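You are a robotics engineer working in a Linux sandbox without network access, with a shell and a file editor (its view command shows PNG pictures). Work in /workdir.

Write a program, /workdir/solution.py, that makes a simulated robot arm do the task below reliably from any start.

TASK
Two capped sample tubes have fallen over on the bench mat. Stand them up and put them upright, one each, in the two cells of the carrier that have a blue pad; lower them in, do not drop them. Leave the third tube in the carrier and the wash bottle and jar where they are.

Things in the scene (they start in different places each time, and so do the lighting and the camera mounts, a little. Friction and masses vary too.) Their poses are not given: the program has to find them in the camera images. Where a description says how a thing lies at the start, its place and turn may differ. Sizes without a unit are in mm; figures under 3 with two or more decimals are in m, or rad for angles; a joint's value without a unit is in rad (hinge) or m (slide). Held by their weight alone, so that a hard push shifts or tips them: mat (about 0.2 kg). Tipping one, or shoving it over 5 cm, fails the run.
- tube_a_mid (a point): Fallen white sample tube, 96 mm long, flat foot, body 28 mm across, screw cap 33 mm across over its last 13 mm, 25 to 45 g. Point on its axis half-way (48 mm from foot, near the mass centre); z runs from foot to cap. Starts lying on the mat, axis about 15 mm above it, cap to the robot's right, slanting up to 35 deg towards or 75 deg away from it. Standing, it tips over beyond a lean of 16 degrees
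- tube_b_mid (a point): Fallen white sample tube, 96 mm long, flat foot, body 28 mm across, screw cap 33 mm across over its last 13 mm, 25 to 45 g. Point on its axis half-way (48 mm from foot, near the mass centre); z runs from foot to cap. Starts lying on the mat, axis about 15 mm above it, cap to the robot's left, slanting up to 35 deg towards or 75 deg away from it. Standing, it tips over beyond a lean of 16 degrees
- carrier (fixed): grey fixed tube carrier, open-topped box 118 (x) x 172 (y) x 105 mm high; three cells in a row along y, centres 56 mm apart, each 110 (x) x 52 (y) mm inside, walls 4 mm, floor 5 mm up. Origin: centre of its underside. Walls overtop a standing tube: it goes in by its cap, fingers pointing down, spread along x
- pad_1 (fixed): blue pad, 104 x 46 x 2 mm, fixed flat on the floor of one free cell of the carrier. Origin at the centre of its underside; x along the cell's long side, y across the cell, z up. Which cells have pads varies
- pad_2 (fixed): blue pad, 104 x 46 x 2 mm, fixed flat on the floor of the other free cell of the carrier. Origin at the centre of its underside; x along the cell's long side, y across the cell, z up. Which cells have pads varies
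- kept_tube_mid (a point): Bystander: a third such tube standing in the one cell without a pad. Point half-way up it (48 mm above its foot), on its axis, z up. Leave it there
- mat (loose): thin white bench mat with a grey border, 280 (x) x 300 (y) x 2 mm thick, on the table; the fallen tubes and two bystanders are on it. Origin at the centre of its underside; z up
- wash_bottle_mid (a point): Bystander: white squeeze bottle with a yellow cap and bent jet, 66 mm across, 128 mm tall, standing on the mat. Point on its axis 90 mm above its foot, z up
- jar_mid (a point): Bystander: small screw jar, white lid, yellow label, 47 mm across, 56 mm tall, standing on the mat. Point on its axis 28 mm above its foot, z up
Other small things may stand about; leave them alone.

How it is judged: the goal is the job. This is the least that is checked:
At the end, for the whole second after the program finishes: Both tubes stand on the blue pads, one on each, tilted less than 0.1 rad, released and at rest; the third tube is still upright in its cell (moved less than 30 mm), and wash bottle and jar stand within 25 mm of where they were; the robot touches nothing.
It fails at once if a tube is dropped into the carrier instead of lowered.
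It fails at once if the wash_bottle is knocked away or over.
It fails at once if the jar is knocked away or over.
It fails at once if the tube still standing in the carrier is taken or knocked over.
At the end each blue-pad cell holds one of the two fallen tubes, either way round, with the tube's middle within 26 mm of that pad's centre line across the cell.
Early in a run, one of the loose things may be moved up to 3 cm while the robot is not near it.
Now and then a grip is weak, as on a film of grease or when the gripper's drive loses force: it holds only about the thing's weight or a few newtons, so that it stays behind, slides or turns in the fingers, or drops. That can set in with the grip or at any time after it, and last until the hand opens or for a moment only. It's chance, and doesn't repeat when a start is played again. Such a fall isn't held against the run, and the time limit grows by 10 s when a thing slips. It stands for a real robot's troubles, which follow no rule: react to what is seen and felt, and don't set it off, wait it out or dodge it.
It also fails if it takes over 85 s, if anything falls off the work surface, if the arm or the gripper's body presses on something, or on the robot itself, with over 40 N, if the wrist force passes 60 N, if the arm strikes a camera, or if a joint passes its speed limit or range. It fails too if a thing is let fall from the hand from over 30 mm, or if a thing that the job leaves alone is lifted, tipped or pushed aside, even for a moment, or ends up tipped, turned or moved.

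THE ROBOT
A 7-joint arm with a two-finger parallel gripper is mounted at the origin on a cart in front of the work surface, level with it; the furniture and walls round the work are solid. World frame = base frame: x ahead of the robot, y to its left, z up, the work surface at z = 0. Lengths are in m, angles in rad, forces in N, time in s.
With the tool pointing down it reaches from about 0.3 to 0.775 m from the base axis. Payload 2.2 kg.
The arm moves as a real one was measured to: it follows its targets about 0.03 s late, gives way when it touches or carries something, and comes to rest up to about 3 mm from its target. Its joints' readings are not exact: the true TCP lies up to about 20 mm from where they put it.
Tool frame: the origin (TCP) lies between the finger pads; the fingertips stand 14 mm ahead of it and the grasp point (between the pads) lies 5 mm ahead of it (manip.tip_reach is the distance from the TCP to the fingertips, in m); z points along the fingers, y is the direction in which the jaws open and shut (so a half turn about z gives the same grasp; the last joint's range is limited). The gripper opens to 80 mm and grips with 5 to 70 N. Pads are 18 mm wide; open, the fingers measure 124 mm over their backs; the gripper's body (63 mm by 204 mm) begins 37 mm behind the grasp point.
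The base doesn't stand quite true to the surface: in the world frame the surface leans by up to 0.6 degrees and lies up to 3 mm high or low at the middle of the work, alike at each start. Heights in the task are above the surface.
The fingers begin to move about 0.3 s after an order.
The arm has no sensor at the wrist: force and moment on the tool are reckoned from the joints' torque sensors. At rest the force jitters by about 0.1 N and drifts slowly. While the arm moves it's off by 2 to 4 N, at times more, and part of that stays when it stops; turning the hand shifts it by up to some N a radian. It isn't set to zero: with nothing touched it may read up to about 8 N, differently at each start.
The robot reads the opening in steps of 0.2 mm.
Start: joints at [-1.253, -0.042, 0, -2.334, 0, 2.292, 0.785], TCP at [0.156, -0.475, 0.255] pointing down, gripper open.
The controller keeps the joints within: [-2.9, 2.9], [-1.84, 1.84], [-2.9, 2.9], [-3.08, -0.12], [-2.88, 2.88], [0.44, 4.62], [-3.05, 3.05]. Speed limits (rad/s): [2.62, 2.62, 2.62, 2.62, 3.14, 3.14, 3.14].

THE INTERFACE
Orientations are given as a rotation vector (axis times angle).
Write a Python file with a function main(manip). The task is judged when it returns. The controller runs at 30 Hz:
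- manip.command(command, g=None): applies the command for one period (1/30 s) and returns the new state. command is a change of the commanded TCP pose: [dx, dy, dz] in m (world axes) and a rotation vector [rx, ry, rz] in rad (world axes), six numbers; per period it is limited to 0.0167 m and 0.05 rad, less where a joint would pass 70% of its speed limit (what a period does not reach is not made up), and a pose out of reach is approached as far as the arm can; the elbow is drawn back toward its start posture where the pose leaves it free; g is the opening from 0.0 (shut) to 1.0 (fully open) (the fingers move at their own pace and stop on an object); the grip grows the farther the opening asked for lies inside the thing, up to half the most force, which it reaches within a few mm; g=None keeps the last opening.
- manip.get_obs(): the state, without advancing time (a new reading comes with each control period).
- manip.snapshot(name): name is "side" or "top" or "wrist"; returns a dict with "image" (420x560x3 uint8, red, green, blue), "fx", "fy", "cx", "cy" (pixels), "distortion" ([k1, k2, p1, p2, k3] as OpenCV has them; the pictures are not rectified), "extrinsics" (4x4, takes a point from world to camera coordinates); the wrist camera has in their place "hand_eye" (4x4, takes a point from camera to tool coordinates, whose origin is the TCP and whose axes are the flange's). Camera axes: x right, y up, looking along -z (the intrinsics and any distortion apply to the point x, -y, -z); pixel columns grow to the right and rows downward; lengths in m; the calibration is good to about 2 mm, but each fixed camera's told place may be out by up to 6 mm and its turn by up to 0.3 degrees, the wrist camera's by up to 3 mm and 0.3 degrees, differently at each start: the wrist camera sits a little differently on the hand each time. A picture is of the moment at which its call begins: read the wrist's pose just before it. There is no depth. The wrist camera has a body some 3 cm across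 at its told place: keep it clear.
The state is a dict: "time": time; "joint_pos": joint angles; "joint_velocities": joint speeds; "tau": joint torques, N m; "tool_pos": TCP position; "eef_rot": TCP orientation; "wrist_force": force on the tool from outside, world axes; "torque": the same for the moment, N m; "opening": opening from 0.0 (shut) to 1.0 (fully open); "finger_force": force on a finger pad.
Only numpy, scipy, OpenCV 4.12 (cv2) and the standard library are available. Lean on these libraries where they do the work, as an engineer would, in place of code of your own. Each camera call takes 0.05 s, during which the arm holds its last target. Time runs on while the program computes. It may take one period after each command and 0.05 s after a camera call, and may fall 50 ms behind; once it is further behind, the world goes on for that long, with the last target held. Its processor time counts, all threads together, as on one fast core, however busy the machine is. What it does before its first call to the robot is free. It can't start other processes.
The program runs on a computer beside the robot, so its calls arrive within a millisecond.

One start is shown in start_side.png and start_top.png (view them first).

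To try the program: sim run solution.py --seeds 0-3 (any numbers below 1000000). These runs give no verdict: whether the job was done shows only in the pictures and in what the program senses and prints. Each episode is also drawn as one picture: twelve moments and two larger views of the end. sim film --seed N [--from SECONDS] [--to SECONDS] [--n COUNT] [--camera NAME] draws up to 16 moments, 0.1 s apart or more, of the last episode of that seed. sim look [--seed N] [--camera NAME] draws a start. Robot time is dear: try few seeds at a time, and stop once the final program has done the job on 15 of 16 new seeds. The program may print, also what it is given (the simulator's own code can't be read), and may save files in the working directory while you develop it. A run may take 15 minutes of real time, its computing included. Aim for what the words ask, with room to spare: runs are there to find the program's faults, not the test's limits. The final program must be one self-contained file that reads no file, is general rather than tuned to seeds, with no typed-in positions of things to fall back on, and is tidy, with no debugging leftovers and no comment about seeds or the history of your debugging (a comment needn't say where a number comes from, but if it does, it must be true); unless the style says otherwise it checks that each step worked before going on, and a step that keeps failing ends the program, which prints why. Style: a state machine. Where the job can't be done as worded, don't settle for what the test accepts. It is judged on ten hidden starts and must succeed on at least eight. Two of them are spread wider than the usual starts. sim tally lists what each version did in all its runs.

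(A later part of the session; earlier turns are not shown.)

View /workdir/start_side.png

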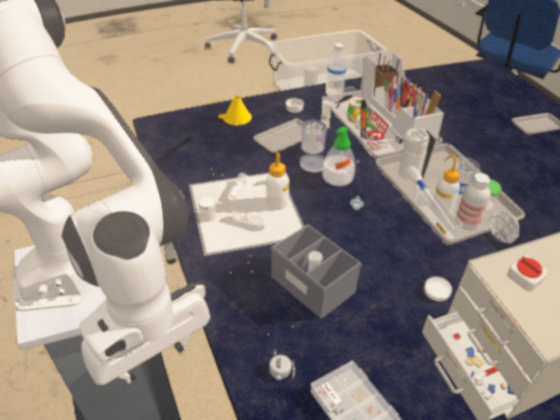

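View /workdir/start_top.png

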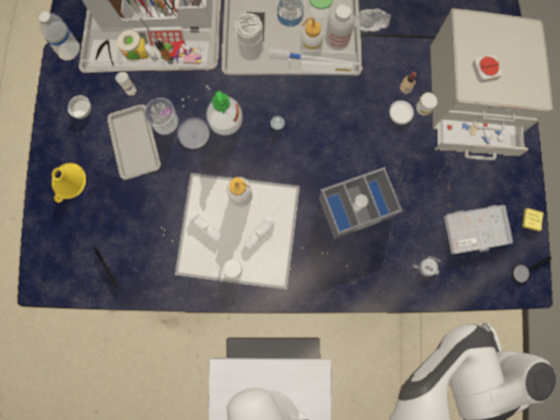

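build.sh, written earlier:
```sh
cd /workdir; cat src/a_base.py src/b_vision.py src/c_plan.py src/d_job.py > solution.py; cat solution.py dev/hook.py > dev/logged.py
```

```bash
cd /workdir; cat > dev/t8.py <<'E'
import pickle
for f in('solution.py','dev/draw.py'): exec(open(f).read())
np.set_printoptions(precision=0,suppress=True,linewidth=190)
L=pickle.load(open('data/layouts.pkl','rb'));ims=[];s=pickle.load(open('data/p0.pkl','rb'))[0][3]
for i in(1,2,3,9,18,19,22,26,31,32,43,60,61,62,66,69,75,81,101,103,104,109,118,129):
    mat,car,b,j,T=L[i];im=cv2.imread(f'data/top/look_{i}.png');v=View(s)
    o=[]
    for p in T:
        Rm=flat_frame(p)[:2,:2];o+=[(b[:2]-p[:2])@Rm*1e3,(j[:2]-p[:2])@Rm*1e3,'|']
        line(im,v,box_corners(p,(.0315,.102),.02)[[1,3,7,5]],(255,0,255),True)
    print(i,*o);u=v.project(np.r_[mat[:2],0]).astype(int);ims.append(cv2.resize(im[u[1]-85:u[1]+75,u[0]-80:u[0]+120],None,fx=1.6,fy=1.6))
montage(ims,6,'pics/m.png')
E
python3 dev/t8.py
```

View /workdir/pics/m.png

```text
1 [ 16. 117.] [-120.  -34.] | [-134. -122.] [-61.  68.] |
2 [-72. 126.] [-66. -78.] | [  21. -112.] [-141.   12.] |
3 [ 14. 106.] [-131.  -40.] | [  39. -113.] [-134.   -1.] |
9 [28. 99.] [-109.  -39.] | [-117. -111.] [-78.  80.] |
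18 [-126.  -21.] [27. 89.] | [-91.  43.] [ -62. -144.] |
19 [-110.  -25.] [ 20. 121.] | [-109.   40.] [ -30. -139.] |
22 [-17. 139.] [-116.  -31.] | [ -95. -136.] [-84.  61.] |
26 [-141.  -20.] [25. 89.] | [-90.  45.] [ -68. -153.] |
31 [-125.  -12.] [47. 93.] | [-88.  56.] [ -72. -144.] |
32 [-139.  -33.] [ -5. 100.] | [-125.   32.] [   1. -109.] |
43 [-143.  -25.] [33. 87.] | [-112.   14.] [  34. -135.] |
60 [-131.   -2.] [ 36. 121.] | [-100.   57.] [ -34. -140.] |
61 [ 14. 112.] [-137.  -24.] | [  32. -118.] [-119.   18.] |
62 [-70. -79.] [-118.  124.] | [-128.   21.] [  23. -123.] |
66 [-25. 122.] [-125.  -49.] | [  -1. -116.] [-125.   39.] |
69 [-127.  -30.] [ 32. 102.] | [-98.  53.] [ -53. -149.] |
75 [-82. -62.] [-96. 134.] | [-133.   17.] [   9. -120.] |
81 [ 10. 118.] [-118.  -30.] | [-107. -135.] [-90.  60.] |
101 [-111.  -21.] [ 23. 120.] | [-79.  74.] [-106. -118.] |
103 [-82. -67.] [-100.  125.] | [-115.   15.] [  40. -101.] |
104 [-122.  -12.] [ 43. 118.] | [-78.  64.] [ -70. -146.] |
109 [-115.  -24.] [ 36. 114.] | [-91.  47.] [ -79. -157.] |
118 [-131.  -54.] [-27. 118.] | [-108.   21.] [  23. -132.] |
129 [-109.  -40.] [ 27. 114.] | [-105.   55.] [ -40. -139.] |
```

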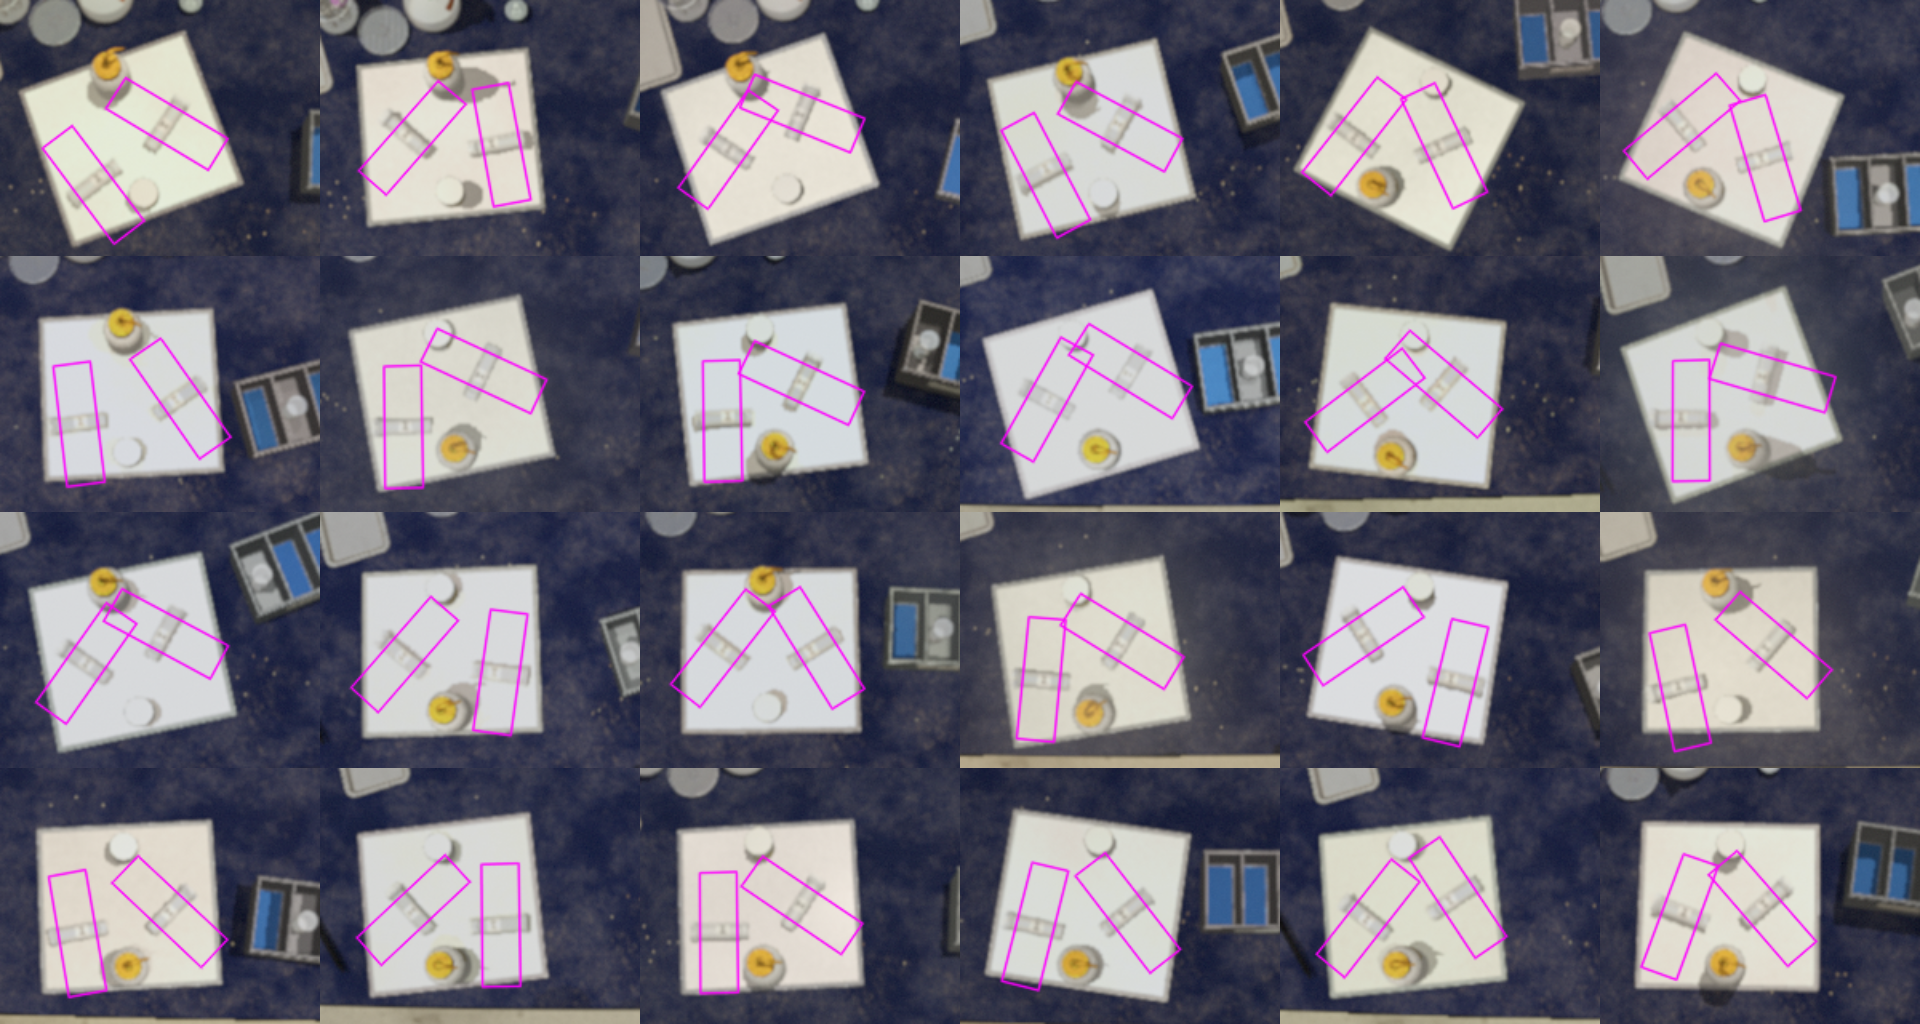

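```bash
cd /workdir; python3 - <<'E'
import sys;sys.path.insert(0,'dev');from ed import F
f=F('c_plan.py')
f.cut("    def grasp(self","    def cap_grips",'''    def grasp(self, joints, start, tube):
        """The best Grip on a lying tube, or None.

        Leaning over the cap keeps the wrist off the bench once the tube is upright. Where the wide
        hand has no room square to the tube, it comes in askew, and the closing jaws swing the tube
        into line. Grips with which it cannot be stood up serve to take it out of a tight place.
        """
        options = [*product((45, 35, 25, 15, 5), [0.040], [0]),  # lean, place along the tube, skew
                   *product((32, 25, 15, 8), [0.013], (0, 12, -12, 24, -24, 36, -36)),
                   *product((0, -20), (-0.02, 0), (0, 18, -18, 36, -36))]
        grips, costs = [], []
        for (lean, along, skew), side in product(options, (1, -1)):
            point, yaw = tube.mid + along * tube.axis, tube.yaw + np.radians(skew)
            hand = hand_pose(point + GRIP_ABOVE_AXIS * UP, yaw + (side < 0) * np.pi,
                             side * np.radians(lean))
            held = Tube(point - along * lying_axis(yaw), lying_axis(yaw)).seen_from(hand_frame(hand))
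            if apply(hand_frame(hand), self.body)[:, 2].min() > BENCH_GAP:
                grips.append(Grip(hand, held, PICK_OPENING + 0.024 * abs(skew) / 36))
                costs.append(0.035 * (45 - lean) + 0.06 * abs(skew) + 8 * (not self.can_stand(held)))
        hands = np.array([grip.hand for grip in grips])
        runs = np.array([backed_off(hands, back) for back in np.linspace(0, APPROACH, 7)])
        gaps = np.array([self.hand_gap(runs[:, i], self.shape(grip.opening)).min()
                         for i, grip in enumerate(grips)])
        free = np.flatnonzero(gaps >= LEAST_GAP)
        if len(free) == 0:
            return None
        ready = runs[-1, free]
        paths = predict(joints, [start, raised_to(start, 0.3), raised_to(ready, 0.3), ready, hands[free]])
        gaps = np.minimum(gaps[free], self.gaps(paths, self.body)[paths.arrivals[2]:].min(0))
        costs = np.array(costs)[free] + paths.times[-1] + crowding(gaps)
        return grips[free[costs.argmin()]] if np.isfinite(costs.min()) else None

''')
f.r('''class Planner:''','''def crowding(gaps):
    """The cost of small clearances, in seconds that are worth spending to avoid them."""
    return np.where(gaps < LEAST_GAP, np.inf, (np.maximum(GOOD_GAP - gaps, 0) / 0.007) ** 2)


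@dataclass
class Grip:
    hand: np.ndarray
    held: Tube  # how the tube will lie in the tool frame
    opening: float  # of the fingers on their way in


class Planner:''')
f.r("obstacles, camera\n\n","obstacles, camera\n        points = hand_points(camera, 0)\n        self.body = points[points[:, 2] < -0.03]  # everything but the fingers\n\n")
f.r("        shape = self.shape(CAP_OPENING)\n        gap = self.gaps(paths, shape[shape[:, 2] < -0.03])","        gap = self.gaps(paths, self.body)")
f.cut("        costs = (costs[which]","        return None\n\n\n",'''        costs = (costs[which] + 0.6 * turning / TURN_SPEED + crowding(gap - LEAST_GAP)
                 + 0.5 * np.linalg.norm(hands[:, :2] - start[:2], axis=1) / SPEED)
        # Whether the arm can reach a pose depends most on its yaw: try the best spots of each.
        ranked = np.argsort(costs.reshape(-1, len(yaws)), 0) * len(yaws) + np.arange(len(yaws))
        for batch in (ranked[:13:4], ranked[1::5], ranked[3::5]):
            batch = batch[np.isfinite(costs[batch])]
            if len(batch) == 0:
                continue
            goals, away = hands[batch], backed_off(hands[batch], RETREAT)
            paths = predict(joints, [start, raised_to(start, 0.25), raised_to(goals, 0.25), goals,
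                                     away, raised_to(away, 0.17)])
            gap = self.gaps(paths, shape)[paths.arrivals[2]:].min(0)
            total = costs[batch] + paths.times[-1] + crowding(gap - LEAST_GAP) + paths.strain
            if np.isfinite(total.min()):
                return goals[total.argmin()]
''')
f.r("    arrivals: list  # the sample at each waypoint\n",'''    arrivals: list  # the sample at each waypoint

    @property
    def strain(self):
        """The cost of coming near the ends of the joints' safe ranges, in seconds."""
        room = np.minimum(self.joints - SAFE_JOINTS[0], SAFE_JOINTS[1] - self.joints).min((0, 2))
        return 15 * np.maximum(0.2 - room, 0)
''')
f.w()
f=F('b_vision.py')
f.r('''    def axes(yaws):
        return unit(heading(yaws) + LYING_SLOPE * UP)

''','').r("axes(rows[:, 3])","lying_axis(rows[:, 3])").r("axes(row[3])","lying_axis(row[3])").r("def tube_edges",'''def lying_axis(yaw):
    return unit(heading(yaw) + LYING_SLOPE * UP)


def tube_edges''')
f.r("(red > 2 * blue + 15) & (green > 1.3 * blue + 5)","(red > 1.55 * blue + 15) & (green > 1.2 * blue + 5)")
f.cut("    def score(flat, _):\n        walls","    grid = level_grid((0.5, 0, CARR",'''    def score(flat, _):
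        def lead(length, *offsets):
            """By how much a line is brighter than what lies at the offsets from it."""
            beside = np.max([moved(flat, *offset) for offset in offsets], 0)
            return box_mean(np.clip(flat - beside, -0.1, 0.2), *length)

        walls, sides = lead((57, 1), (0, 3), (0, -3)), lead((1, 85), (3, 0), (-3, 0))
        return sum(moved(walls, 0, 14 * k) + moved(walls + lead((57, 1), (0, 3 * k)), 0, 42 * k) / 2
                   + moved(sides + lead((1, 85), (3 * k, 0)), 28 * k, 0) / 2 for k in (-1, 1)) / 6

''').w()
f=F('d_job.py')
f.r("plan = self.planner.grasp","grip = self.planner.grasp").r("if plan is None","if grip is None").r('''        self.goal, self.arm.jaws = plan[1], PICK_OPENING
        self.held = self.tube.seen_from(hand_frame(self.goal))
        self.must_travel(backed_off(self.goal, APPROACH))''','''        self.held, self.arm.jaws = grip.held, grip.opening
        self.must_travel(backed_off(grip.hand, APPROACH))''').r('''hand_holding(self.held.mid, seen.mid, self.goal[3] + turn, self.goal[4])''','''hand_holding(self.tube.seen_from(hand_frame(grip.hand)).mid, seen.mid,
                                 grip.hand[3] + turn, grip.hand[4])''')
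f.r("        return State.GRIP_CAP if self.upright else State.INSPECT\n",'''        if not self.upright:
            return self.setback("the tube had to be laid down for a better grip", State.INSPECT)
        return State.GRIP_CAP
''').w()
s=open('dev/synth.py').read()
s=s.replace("'(%d %d gap%d)'%(np.degrees(p[1][4]),1e3*(p[1][:3]-a[2].mid)@a[2].axis,1e3*s.hand_gap(p[1],s.shape(PICK_OPENING)))","'(%.0f %.0f sk%.0f gap%d)'%(np.degrees(p.hand[4]),1e3*(p.hand[:3]-a[2].mid)@a[2].axis,(p.opening-.056)*1500,1e3*s.hand_gap(p.hand,s.shape(p.opening)))")
open('dev/synth.py','w').write(s)
E
sh dev/build.sh; timeout 200 python3 dev/lay.py;timeout 200 python3 dev/t7.py; timeout 400 python3 dev/synth.py 0 140
```

View /workdir/pics/m.png

```text
105
[[ 430.   -5.  -38.  388. -392.  -24.  -56.  -93.  -65.   59.  -18.  -19.]
 [ 450.   26.  -23.  406. -343.  -22.  -48.  -91.  -61.   63.  -13.  -16.]
 [ 495.  110.    0.  528. -248.    0.  -14.  -82.  -32.   81.   23.   14.]
 [ 569.  239.   20.  613. -154.   20.   13.  -58.    2.   88.   52.   50.]
 [ 600.  260.   28.  656. -122.   22.   23.  -54.   11.   90.   57.   54.]]
7 [ 0.494     -0.34       0.2443461] [0.6086 0.1564 0.12  ] 0.107591145 [0]
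14 [ 0.56       -0.392       0.17453293] [0.35266667 0.02333333 0.12      ] 0.10131836 [0]
90 [ 0.53       -0.358       0.20943951] [0.5815 0.2685 0.12  ] 0.11331238 [0]
[0.62011236 0.0882843 ]
0 63.9 6 (8 13 sk24 gap28) (8 13 sk0 gap36) (15 13 sk0 gap36) (32 13 sk0 gap56) ok
2 36.3 3 (32 13 sk36 gap20) (32 13 sk0 gap48) Stopped: GRIP_CAP has no free way to where it must go.
3 56.5 5 (32 13 sk36 gap17) (-20 -20 sk18 gap34) (8 13 sk12 gap31) ok
9 10.4 1 (-0 -20 sk36 gap21) Stopped: there is no free place to set the tube down.
14 12.9 1 (35 40 sk0 gap59) Stopped: GRIP_CAP has no free way to where it must go.
17 8.8 1 (-32 13 sk36 gap48) Stopped: there is no free place to set the tube down.
19 28.6 2 none (25 13 sk12 gap39) none none none none Stopped: APPROACH keeps failing: there is no room to grip this tube.
32 12.0 1 (35 40 sk0 gap30) Stopped: GRIP_CAP has no free way to where it must go.
42 8.5 1 (-32 13 sk36 gap36) Stopped: there is no free place to set the tube down.
43 28.5 2 none (32 13 sk36 gap36) none none none none Stopped: APPROACH keeps failing: there is no room to grip this tube.
46 64.3 6 (0 -20 sk18 gap28) (8 13 sk0 gap45) (8 13 sk36 gap32) (35 40 sk0 gap33) ok
48 65.3 6 (32 13 sk36 gap46) (8 13 sk12 gap24) (25 13 sk0 gap60) (25 13 sk0 gap64) ok
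54 31.0 3 (32 13 sk24 gap44) (-35 40 sk0 gap77) Stopped: there is no free place to set the tube down.
65 14.6 1 (35 40 sk0 gap52) Stopped: GRIP_CAP has no free way to where it must go.
71 65.6 6 (-0 -20 sk18 gap31) (8 13 sk0 gap30) (15 13 sk0 gap33) (35 40 sk0 gap45) ok
80 36.0 3 (25 40 sk0 gap34) (32 13 sk0 gap60) Stopped: GRIP_CAP has no free way to where it must go.
92 58.6 5 (8 13 sk0 gap25) (8 13 sk0 gap64) (35 40 sk0 gap84) ok
95 54.9 5 (0 -20 sk36 gap28) (15 13 sk0 gap41) (25 13 sk0 gap30) ok
106 8.2 1 (-35 40 sk0 gap39) Stopped: there is no free place to set the tube down.
108 56.5 5 (25 40 sk0 gap36) (15 13 sk0 gap37) (35 40 sk0 gap48) ok
120 34.4 4 (0 -20 sk18 gap24) (8 13 sk12 gap33) (8 13 sk12 gap39) (8 13 sk12 gap39) Stopped: SET_DOWN keeps failing: the tube had to be laid down for a better grip.
122 55.0 5 (8 13 sk36 gap20) (-15 13 sk0 gap36) (-32 13 sk0 gap53) ok
124 56.6 5 (35 40 sk0 gap72) (8 13 sk0 gap44) (32 13 sk0 gap61) ok
135 57.8 5 (32 13 sk24 gap37) (8 13 sk24 gap14) (25 13 sk0 gap48) ok
137 63.1 6 (8 13 sk36 gap40) (8 13 sk12 gap31) (25 13 sk0 gap35) (32 13 sk24 gap29) ok
ok 92 105 [43.8  45.45 56.35 65.6 ]
```

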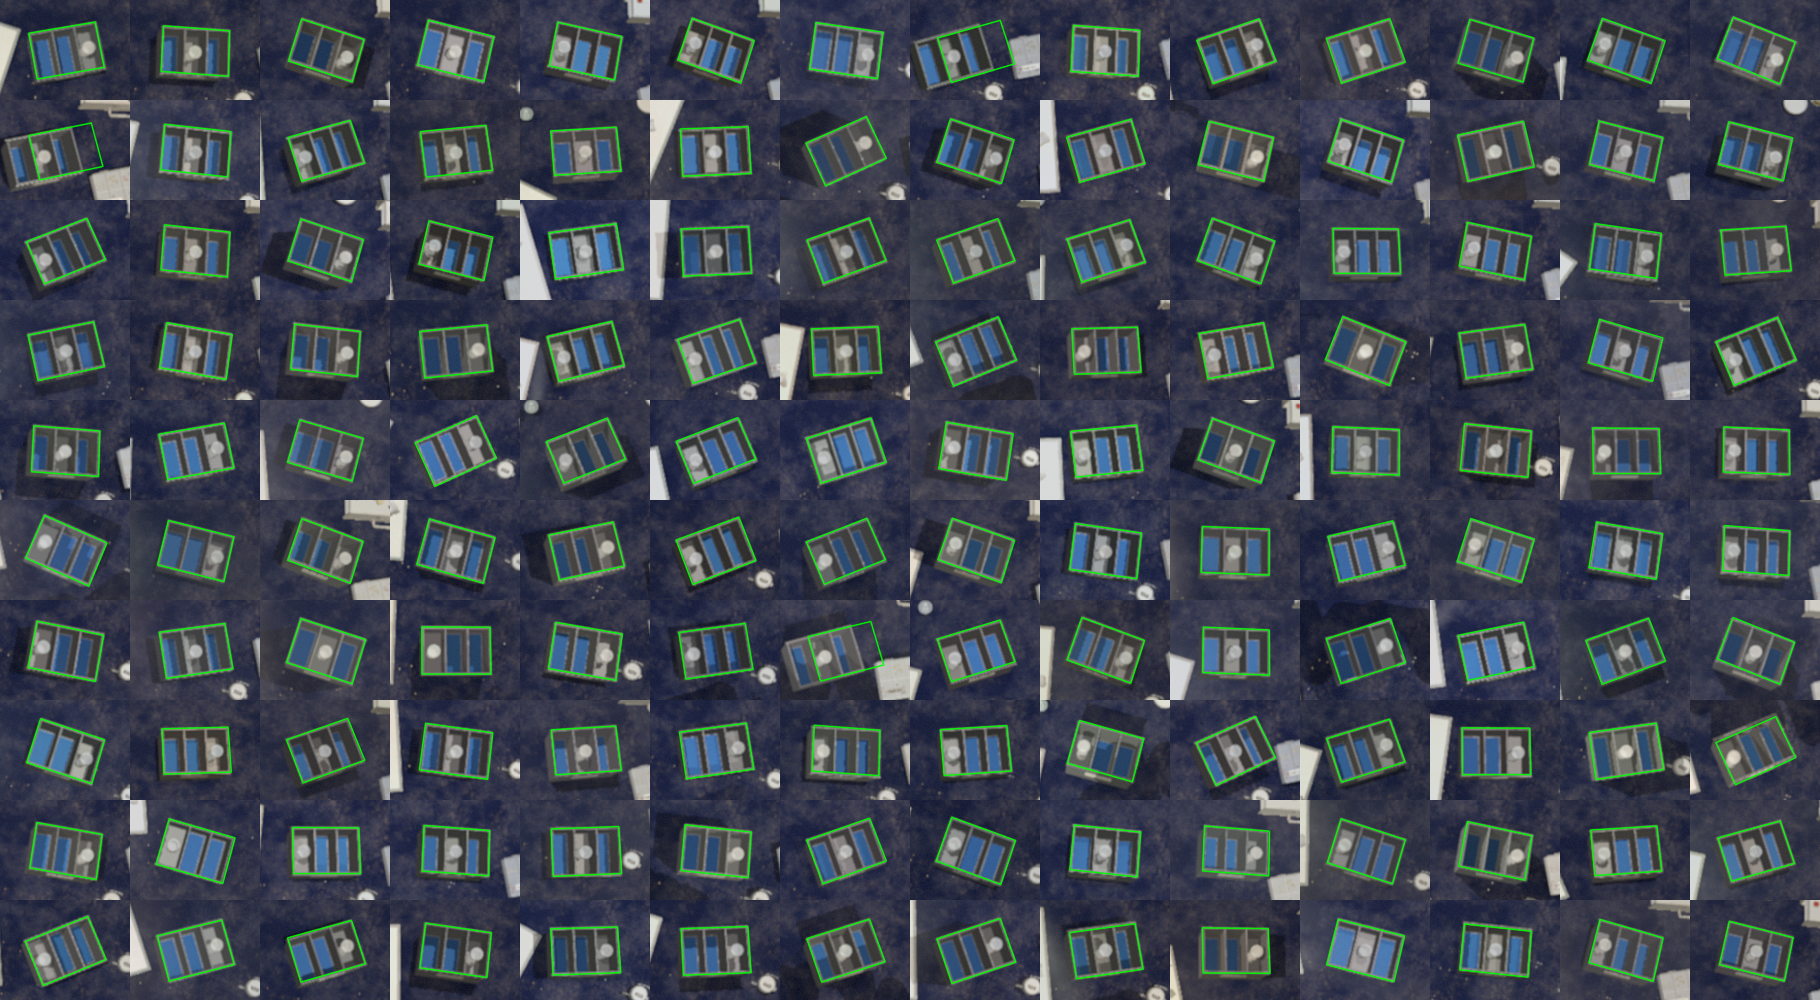

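```bash
cd /workdir; python3 - <<'E'
import sys;sys.path.insert(0,'dev');from ed import F
f=F('b_vision.py')
f.cut("    def score(flat, _):\n        def lead","    grid = level_grid((0.5, 0, CARR",'''    def score(flat, _):
        walls = flat - np.maximum(moved(flat, 0, 3), moved(flat, 0, -3))
        sides = flat - np.maximum(moved(flat, 3, 0), moved(flat, -3, 0))
        walls = box_mean(np.clip(walls, -0.1, 0.2), 57, 1)
        sides = box_mean(np.clip(sides, -0.1, 0.2), 2, 85)
        return (sum(moved(walls, 0, j) for j in (-42, -14, 14, 42))
                + moved(sides, 29, 0) + moved(sides, -28, 0)) / 6

    def has_pad_or_tube(cell):
        mouth = cell_mouth(place, cell)
        return (top.sample(pad_colour(top), mouth).mean() > 0.06
                or (top.sample(top.image[..., 0], mouth) > 130).mean() > 0.06)

''').r("    return place if quality > 0.04 else None",'''    # The ladder fits nearly as well one rung further on; what is in the cells settles it.
    middle = max((0, -1, 1), key=lambda k: sum(has_pad_or_tube(k + cell) for cell in CELLS))
    return np.r_[cell_centre(place, middle, 0)[:2], place[2]] if quality > 0.04 else None''')
f.cut("def find_padded_cells","RING =",'''def cell_mouth(carrier, cell):
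    mouth = level_grid((0, 0, 0), 1, 0.1) * (0.05, 0.022, 0) + (0, cell * CELL_PITCH, CARRIER_TOP)
    return apply(flat_frame(carrier), mouth)


def find_padded_cells(view, carrier):
    """The cells through whose mouths pad blue is seen."""
    blue = pad_colour(view)
    return [cell for cell in CELLS if view.sample(blue, cell_mouth(carrier, cell)).mean() > 0.1]


''').w()
E
sh dev/build.sh; timeout 200 python3 dev/lay.py | head -1;timeout 200 python3 dev/t7.py; for a in "120 20 set_down" "106 20 set_down"; do python3 dev/synth.py $a | head -30; done;  for s in 2 65 80 32 54 17 9; do python3 dev/synth.py $s 7 route | grep -B8 Stopped; done
```

```text
105
111 [ 0.562      -0.256       0.38397244] [0.469 0.034 0.12 ] 0.07740754 [-1, 0]
[0.62011236 0.07740754]
120 34.4 4 (0 -20 sk18 gap24) (8 13 sk12 gap33) (8 13 sk12 gap39) (8 13 sk12 gap39)   0.4 s  READ_CARRIER
  2.2 s  SEARCH
  3.7 s  INSPECT
  4.9 s  APPROACH
  5.7 s  PICK_UP
  7.5 s  TURN_OVER
[ 0.36 -0.08  0.17  0.   -0.  ] [0 0 0 0 0 0 0] 0.024 0.024 0 69 [-0.15 -0.24 -0.08 -2.81 -0.04  2.57  0.58] 2.1
[ 0.36 -0.09  0.17  0.35 -0.  ] [0 0 0 0 0 0 0] 0.024 0.024 0 69 [-0.12 -0.24 -0.14 -2.8  -0.06  2.57  0.23] 2.1
[ 0.53 -0.38  0.17  0.7  -0.  ] [0 0 0 0 0 0 0] 0.024 0.024 0 69 [-0.54  0.49 -0.09 -1.8   0.06  2.29 -0.56] 2.6
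[ 0.54 -0.38  0.17  1.05 -0.  ] [0 0 0 0 0 0 0] 0.024 0.024 0 69 [-0.55  0.51 -0.08 -1.77  0.05  2.28 -0.91] 2.7
[ 0.54 -0.38  0.17  1.4  -0.  ] [0 0 0 0 0 0 0] 0.024 0.024 0 69 [-0.56  0.53 -0.07 -1.74  0.04  2.27 -1.25] 2.9
[ 0.55 -0.38  0.17  1.75 -0.  ] [0 0 0 0 0 0 0] 0.024 0.024 0 69 [-0.56  0.55 -0.05 -1.71  0.04  2.26 -1.59] 3.1
[ 0.39 -0.1   0.17  2.09 -0.  ] [0 0 0 0 0 0 0] 0.024 0.024 0 69 [ 0.02 -0.15 -0.29 -2.71 -0.08  2.56 -1.5 ] 3.2
[ 0.4  -0.1   0.17  2.44 -0.  ] [0 0 0 0 0 0 0] 0.024 0.024 0 69 [ 0.04 -0.14 -0.3  -2.7  -0.08  2.56 -1.84] 3.5
[ 0.4  -0.09  0.17  2.79 -0.  ] [0 0 0 0 0 0 0] 0.024 0.024 0 69 [ 0.07 -0.13 -0.31 -2.69 -0.08  2.56 -2.18] 3.8
[ 0.4  -0.08  0.17  3.14 -0.  ] [0 0 0 0 0 0 0] 0.024 0.024 0 69 [ 0.1  -0.14 -0.32 -2.69 -0.08  2.56 -2.5 ] 4.0
[ 0.4  -0.19  0.17 -2.79 -0.  ] [0 0 0 0 0 0 1] -1.000 0.024 0 69 [-0.46 -0.04  0.02 -2.59  0.    2.55  3.13] 3.4
[ 0.4  -0.07  0.17 -2.44 -0.  ] [0 0 0 0 0 0 1] -1.000 0.024 0 69 [-0.31 -0.15  0.14 -2.71  0.04  2.57  3.02] 3.2
[ 0.56 -0.35  0.17 -2.09 -0.  ] [0 0 0 0 0 0 0] 0.024 0.024 0 69 [-0.45  0.51 -0.12 -1.78  0.08  2.28  2.28] 2.9
[ 0.55 -0.34  0.17 -1.75 -0.  ] [0 0 0 0 0 0 0] 0.024 0.024 0 69 [-0.46  0.49 -0.11 -1.81  0.07  2.3   1.93] 2.6
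[ 0.54 -0.34  0.17 -1.4  -0.  ] [0 0 0 0 0 0 0] 0.024 0.024 0 69 [-0.47  0.47 -0.11 -1.84  0.07  2.31  1.58] 2.6
[ 0.37 -0.07  0.17 -1.05 -0.  ] [0 0 0 0 0 0 0] 0.024 0.024 0 69 [-0.26 -0.22  0.08 -2.79  0.04  2.57  1.63] 2.2
[ 0.36 -0.07  0.17 -0.7  -0.  ] [0 0 0 0 0 0 0] 0.024 0.024 0 69 [-0.23 -0.24  0.04 -2.81  0.02  2.57  1.28] 2.0
[ 0.36 -0.08  0.17 -0.35 -0.  ] [0 0 0 0 0 0 0] 0.024 0.024 0 69 [-0.19 -0.24 -0.02 -2.81 -0.01  2.57  0.93] 2.0
[ 0.36 -0.2   0.17 -0.   -0.  ] [0 0 0 0 0 0 0] 0.024 0.024 0 69 [-0.29 -0.13 -0.21 -2.69 -0.05  2.56  0.32] 2.2
[ 0.36 -0.2   0.17  0.35 -0.  ] [0 0 0 0 0 0 0] 0.024 0.024 0 69 [-0.27 -0.12 -0.25 -2.67 -0.06  2.56 -0.04] 2.3

 10.3 s  SET_DOWN
         the tube had to be laid down for a better grip
 12.3 s  INSPECT
106 8.1 1 (-32 13 sk0 gap39)   0.4 s  READ_CARRIER
  2.3 s  SEARCH
  3.6 s  INSPECT
  4.8 s  APPROACH
  6.5 s  PICK_UP
  8.1 s  TURN_OVER
[0.43 0.   0.17 0.   0.98] [0 0 1 0 0 0 0] -1.000 0.039 0 71 [-0.6   0.61  0.67 -1.84 -0.22  1.33  1.03] 2.9
[0.43 0.35 0.17 0.35 0.98] [ 0  0  1  0  0 -1  0] -1.000 0.035 0 71 [ 0.26  0.93  0.52 -1.23 -0.05  1.15  1.23] 3.1
[0.42 0.03 0.17 0.7  0.98] [0 0 1 0 0 0 0] -1.000 0.032 0 71 [-0.43  0.54  0.75 -1.98 -0.58  1.35  0.72] 2.7
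[ 0.43 -0.01  0.17  1.05  0.98] [0 0 1 0 0 0 0] -1.000 0.039 0 71 [-0.52  0.47  0.82 -2.13 -0.85  1.46  0.5 ] 2.7
[ 0.44 -0.01  0.17  1.4   0.98] [0 0 1 0 0 0 0] -1.000 0.039 0 71 [-0.57  0.4   0.91 -2.27 -1.06  1.6   0.37] 2.7
[ 0.43 -0.04  0.17  1.75  0.98] [0 0 1 0 0 0 0] -1.000 0.039 0 71 [-0.88  0.19  1.13 -2.54 -1.3   1.9   0.25] 3.0
[ 0.41 -0.04  0.17  2.09  0.98] [0 0 1 0 0 0 0] -1.000 0.039 0 71 [-1.62  0.28  1.79 -2.75 -1.69  1.99  0.2 ] 3.2
[ 0.4  -0.05  0.17  2.44  0.98] [ 0  0  1 -1  0  0  0] -1.000 0.039 0 71 [-1.88  0.8   1.75 -2.94 -2.25  1.86 -0.11] 3.2
[ 0.39 -0.07  0.17  2.79  0.98] [-1  0  1 -1 -1  0  0] -1.000 0.039 0 71 [-2.18  1.12  1.52 -3.   -2.69  2.15 -0.6 ] 3.2
[ 0.39 -0.08  0.17  3.14  0.98] [-1  0  1  0 -1  0  0] -1.000 0.039 0 71 [-2.33  1.3   1.32 -2.87 -2.71  2.6  -1.15] 3.3
[ 0.39 -0.1   0.17  3.49  0.98] [-1  1  1  0  0  0  0] -1.000 0.039 0 71 [-2.27  1.25  1.19 -2.73 -2.25  2.97 -1.85] 3.6
[ 0.4  -0.12  0.17 -2.44  0.98] [-1  0  1  0  0  0  0] -1.000 0.039 0 71 [-2.26  1.    1.44 -2.87 -0.05  3.03  2.37] 4.5
[ 0.41 -0.13  0.17 -2.09  0.98] [-1  0  1  0  0  0  0] -1.000 0.038 0 71 [-2.12  0.76  1.44 -2.62  0.38  2.54  1.89] 4.2
[ 0.43 -0.05  0.17 -1.75  0.98] [0 0 1 0 0 0 0] -1.000 0.039 0 71 [-1.73  0.48  1.29 -2.5   0.64  2.25  1.61] 4.0
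[ 0.39 -0.05  0.17 -1.4   0.98] [0 0 1 0 0 0 0] -1.000 0.039 0 71 [-1.77  0.64  1.3  -2.44  0.23  2.04  1.68] 3.7
[ 0.4  -0.04  0.17 -1.05  0.98] [0 0 1 0 0 0 0] -1.000 0.039 0 71 [-1.28  0.49  0.94 -2.21  0.26  1.76  1.44] 3.5
[ 0.42 -0.03  0.17 -0.7   0.98] [0 0 1 0 0 0 0] -1.000 0.039 0 71 [-0.97  0.54  0.76 -2.03  0.12  1.56  1.31] 3.2
[ 0.43 -0.02  0.17 -0.35  0.98] [0 0 1 0 0 0 0] -1.000 0.031 0 71 [-0.76  0.59  0.69 -1.9  -0.05  1.42  1.18] 3.0
[ 0.43 -0.08  0.17  0.    0.98] [0 0 1 0 0 0 0] -1.000 0.008 0 71 [-0.72  0.63  0.67 -1.81 -0.34  1.3   0.93] 2.9
[0.48 0.41 0.17 0.35 0.98] [ 0  0  1  1  0 -1  0] -1.000 0.021 0 71 [ 0.32  0.92  0.43 -1.24 -0.    1.17  1.26] 5.7

[ 0.43 -0.03  0.17  0.    0.98] [0 0 1 0 0 0 0] -1.000 0.026 0 73 [-0.64  0.62  0.67 -1.84 -0.26  1.32  1.  ] 2.9
[ 0.43 -0.01  0.17  0.35  0.98] [0 0 1 0 0 0 0] -1.000 0.020 0 73 [-0.54  0.59  0.7  -1.89 -0.44  1.31  0.84] 2.8
[ 0.42 -0.02  0.17  0.7   0.98] [0 0 1 0 0 0 0] -1.000 0.032 0 73 [-0.56  0.52  0.78 -2.03 -0.66  1.38  0.66] 2.7
[ 0.44 -0.11  0.14  1.22  0.  ] [0 0 1 0 0 0 0] -1.000 0.013 0 55 [-1.77  0.59  1.44 -2.5  -0.89  2.36 -0.06] 0.8
[ 0.44 -0.11  0.14  1.22  0.  ] [-1  0  1  0  0  0  0] -1.000 0.028 0 55 [-1.77  0.6   1.45 -2.5  -0.91  2.35 -0.06] 0.9
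[ 0.44 -0.11  0.14  1.22  0.  ] [-1  0  1  0  0  0  0] -1.000 0.028 0 55 [-1.77  0.62  1.45 -2.5  -0.93  2.33 -0.04] 1.0
[ 0.44 -0.11  0.14  1.22  0.  ] [-1  0  1  0  0  0  0] -1.000 0.028 0 55 [-1.78  0.65  1.46 -2.49 -0.96  2.31 -0.02] 1.2
[ 0.44 -0.11  0.14  1.22  0.  ] [-1  0  1  0  0  0  0] -1.000 0.028 0 55 [-1.78  0.68  1.46 -2.49 -0.98  2.29 -0.01] 1.4
[ 0.44 -0.11  0.14  1.22  0.  ] [-1  0  1  0  0  0  0] -1.000 0.028 0 55 [-1.79  0.71  1.47 -2.49 -1.01  2.27  0.01] 1.6
[ 0.44 -0.11  0.14  1.22  0.  ] [-1  0  1  0  0  0  0] -1.000 0.028 0 55 [-1.79  0.74  1.48 -2.48 -1.03  2.25  0.02] 1.8

Stopped: GRIP_CAP has no free way to where it must go.
[ 0.52 -0.06  0.14  1.19  0.  ] [0 0 1 0 0 0 0] -1.000 0.036 0 50 [-1.36  0.7   1.27 -2.25 -0.92  2.25  0.11] 0.8
[ 0.52 -0.06  0.14  1.19  0.  ] [0 0 1 0 0 0 0] -1.000 0.040 0 50 [-1.36  0.71  1.27 -2.25 -0.92  2.25  0.11] 0.8
[ 0.52 -0.06  0.14  1.19  0.  ] [0 0 1 0 0 0 0] -1.000 0.040 0 50 [-1.37  0.73  1.28 -2.25 -0.94  2.24  0.12] 1.0
[ 0.52 -0.06  0.14  1.19  0.  ] [0 0 1 0 0 0 0] -1.000 0.040 0 50 [-1.38  0.74  1.29 -2.25 -0.96  2.22  0.13] 1.2
[ 0.52 -0.06  0.14  1.19  0.  ] [0 0 1 0 0 0 0] -1.000 0.040 0 50 [-1.38  0.75  1.3  -2.25 -0.97  2.21  0.14] 1.4
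[ 0.52 -0.06  0.14  1.19  0.  ] [0 0 1 0 0 0 0] -1.000 0.040 0 50 [-1.39  0.76  1.3  -2.25 -0.98  2.21  0.14] 1.6
[ 0.52 -0.06  0.14  1.19  0.  ] [0 0 1 0 0 0 0] -1.000 0.040 0 50 [-1.39  0.77  1.31 -2.25 -0.99  2.2   0.14] 1.7

Stopped: GRIP_CAP has no free way to where it must go.
[0.49 0.14 0.15 1.78 0.  ] [0 0 1 0 0 0 0] -1.000 0.014 0 53 [-1.02  0.69  1.3  -2.29 -0.92  2.26 -0.09] 0.8
[0.49 0.14 0.15 1.78 0.  ] [0 0 1 0 0 0 0] -1.000 0.026 0 53 [-1.03  0.7   1.3  -2.29 -0.93  2.25 -0.09] 0.9
[0.49 0.14 0.15 1.78 0.  ] [0 0 1 0 0 0 0] -1.000 0.026 0 53 [-1.03  0.71  1.31 -2.29 -0.94  2.25 -0.08] 1.1
[0.49 0.14 0.15 1.78 0.  ] [0 0 1 0 0 0 0] -1.000 0.026 0 53 [-1.03  0.72  1.31 -2.29 -0.95  2.24 -0.08] 1.2
[0.49 0.14 0.15 1.78 0.  ] [0 0 1 0 0 0 0] -1.000 0.026 0 53 [-1.04  0.73  1.32 -2.29 -0.96  2.23 -0.07] 1.4
[0.49 0.14 0.15 1.78 0.  ] [0 0 1 0 0 0 0] -1.000 0.026 0 53 [-1.04  0.74  1.32 -2.29 -0.96  2.23 -0.07] 1.6
[0.49 0.14 0.15 1.78 0.  ] [0 0 1 0 0 0 0] -1.000 0.026 0 53 [-1.04  0.74  1.33 -2.29 -0.97  2.22 -0.07] 1.8

Stopped: GRIP_CAP has no free way to where it must go.
[0.49 0.36 0.14 1.68 0.  ] [0 0 0 0 0 0 0] -0.047 0.034 0 53 [ 0.15  0.49  0.51 -1.97 -0.34  2.38 -0.03] 0.8
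[0.49 0.36 0.14 1.68 0.  ] [0 0 0 0 0 0 0] -0.047 0.034 0 53 [ 0.14  0.49  0.52 -1.97 -0.34  2.38 -0.03] 0.8
[0.49 0.36 0.14 1.68 0.  ] [0 0 1 0 0 0 0] -1.000 0.034 0 53 [ 0.08  0.51  0.59 -1.97 -0.4   2.36  0.01] 0.9
[0.49 0.36 0.14 1.68 0.  ] [0 0 1 0 0 0 0] -1.000 0.034 0 53 [ 0.02  0.53  0.65 -1.97 -0.45  2.35  0.04] 1.1
[0.49 0.36 0.14 1.68 0.  ] [0 0 1 0 0 0 0] -1.000 0.034 0 53 [-0.02  0.55  0.7  -1.96 -0.49  2.34  0.06] 1.3
[0.49 0.36 0.14 1.68 0.  ] [0 0 1 0 0 0 0] -1.000 0.034 0 53 [-0.05  0.57  0.73 -1.96 -0.52  2.33  0.08] 1.5
[0.49 0.36 0.14 1.68 0.  ] [0 0 1 0 0 0 0] -1.000 0.034 0 53 [-0.07  0.57  0.75 -1.96 -0.53  2.33  0.09] 1.7

Stopped: GRIP_CAP has no free way to where it must go.
[ 0.43  0.06  0.08  1.47 -0.61] [ 0  0 -1  0  0  0  0] -1.000 0.098 0 37 [ 1.91 -0.55 -2.01 -2.63  0.39  2.82 -1.21] 2.2
[ 0.43  0.06  0.08  1.47 -0.61] [0 0 0 0 0 0 0] 0.098 0.098 33 37 [ 0.91  0.37 -0.91 -2.52  1.37  2.22 -1.81] 2.1
[ 0.43  0.06  0.08  1.47 -0.61] [0 0 0 0 0 0 0] 0.098 0.098 34 37 [ 0.79  0.33 -0.79 -2.52  1.33  2.27 -1.8 ] 2.2
[ 0.43  0.06  0.08  1.47 -0.61] [0 0 0 0 0 0 0] 0.098 0.098 34 37 [ 0.75  0.31 -0.75 -2.52  1.32  2.29 -1.8 ] 2.3
[ 0.43  0.06  0.08  1.47 -0.61] [0 0 0 0 0 0 0] 0.098 0.098 35 37 [ 0.72  0.31 -0.72 -2.52  1.31  2.3  -1.8 ] 2.4

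 29.4 s  PICK_UP
 31.0 s  TURN_OVER
Stopped: there is no free place to set the tube down.
[ 0.45  0.09  0.08  1.41 -0.56] [0 0 0 0 0 0 0] 0.070 0.070 30 36 [ 0.42  0.27 -0.31 -2.48  1.26  2.49 -1.63] 2.0
[ 0.45  0.09  0.08  1.41 -0.56] [0 0 0 0 0 0 0] 0.070 0.070 32 36 [ 0.56  0.29 -0.45 -2.47  1.29  2.45 -1.65] 2.0
[ 0.45  0.09  0.08  1.41 -0.56] [0 0 0 0 0 0 0] 0.070 0.070 33 36 [ 0.57  0.29 -0.47 -2.47  1.29  2.45 -1.65] 2.1
[ 0.45  0.09  0.08  1.41 -0.56] [0 0 0 0 0 0 0] 0.070 0.070 33 36 [ 0.56  0.29 -0.45 -2.47  1.29  2.45 -1.65] 2.2
[ 0.45  0.09  0.08  1.41 -0.56] [0 0 0 0 0 0 0] 0.070 0.070 34 36 [ 0.53  0.28 -0.43 -2.47  1.29  2.46 -1.65] 2.4

  7.0 s  PICK_UP
  8.8 s  TURN_OVER
Stopped: there is no free place to set the tube down.
[0.47 0.36 0.06 3.14 0.  ] [0 0 0 0 0 0 0] 0.000 0.000 10 32 [ 0.6   0.57  0.05 -2.03 -0.06  2.6  -1.66] 0.7
[0.47 0.36 0.06 3.14 0.  ] [0 0 0 0 0 0 0] 0.000 0.000 10 32 [ 0.56  0.57  0.09 -2.03 -0.09  2.6  -1.64] 0.9
[0.47 0.36 0.06 3.14 0.  ] [0 0 0 0 0 0 0] 0.000 0.000 10 32 [ 0.54  0.57  0.11 -2.03 -0.11  2.6  -1.62] 1.1
[0.47 0.36 0.06 3.14 0.  ] [0 0 0 0 0 0 0] 0.004 0.004 1 32 [ 0.53  0.57  0.12 -2.03 -0.13  2.6  -1.61] 1.3
[0.47 0.36 0.06 3.14 0.  ] [0 0 0 0 0 0 0] 0.004 0.004 1 32 [ 0.52  0.57  0.13 -2.03 -0.13  2.6  -1.61] 1.5
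[0.47 0.36 0.06 3.14 0.  ] [0 0 0 0 0 0 0] 0.004 0.004 1 32 [ 0.52  0.57  0.13 -2.03 -0.14  2.6  -1.61] 1.7
[0.47 0.36 0.06 3.14 0.  ] [0 0 0 0 0 0 0] 0.004 0.004 1 32 [ 0.52  0.57  0.13 -2.03 -0.14  2.6  -1.61] 1.9

Stopped: there is no free place to set the tube down.
Exception ignored on flushing sys.stdout:
BrokenPipeError: [Errno 32] Broken pipe
Exception ignored on flushing sys.stdout:
BrokenPipeError: [Errno 32] Broken pipe
```

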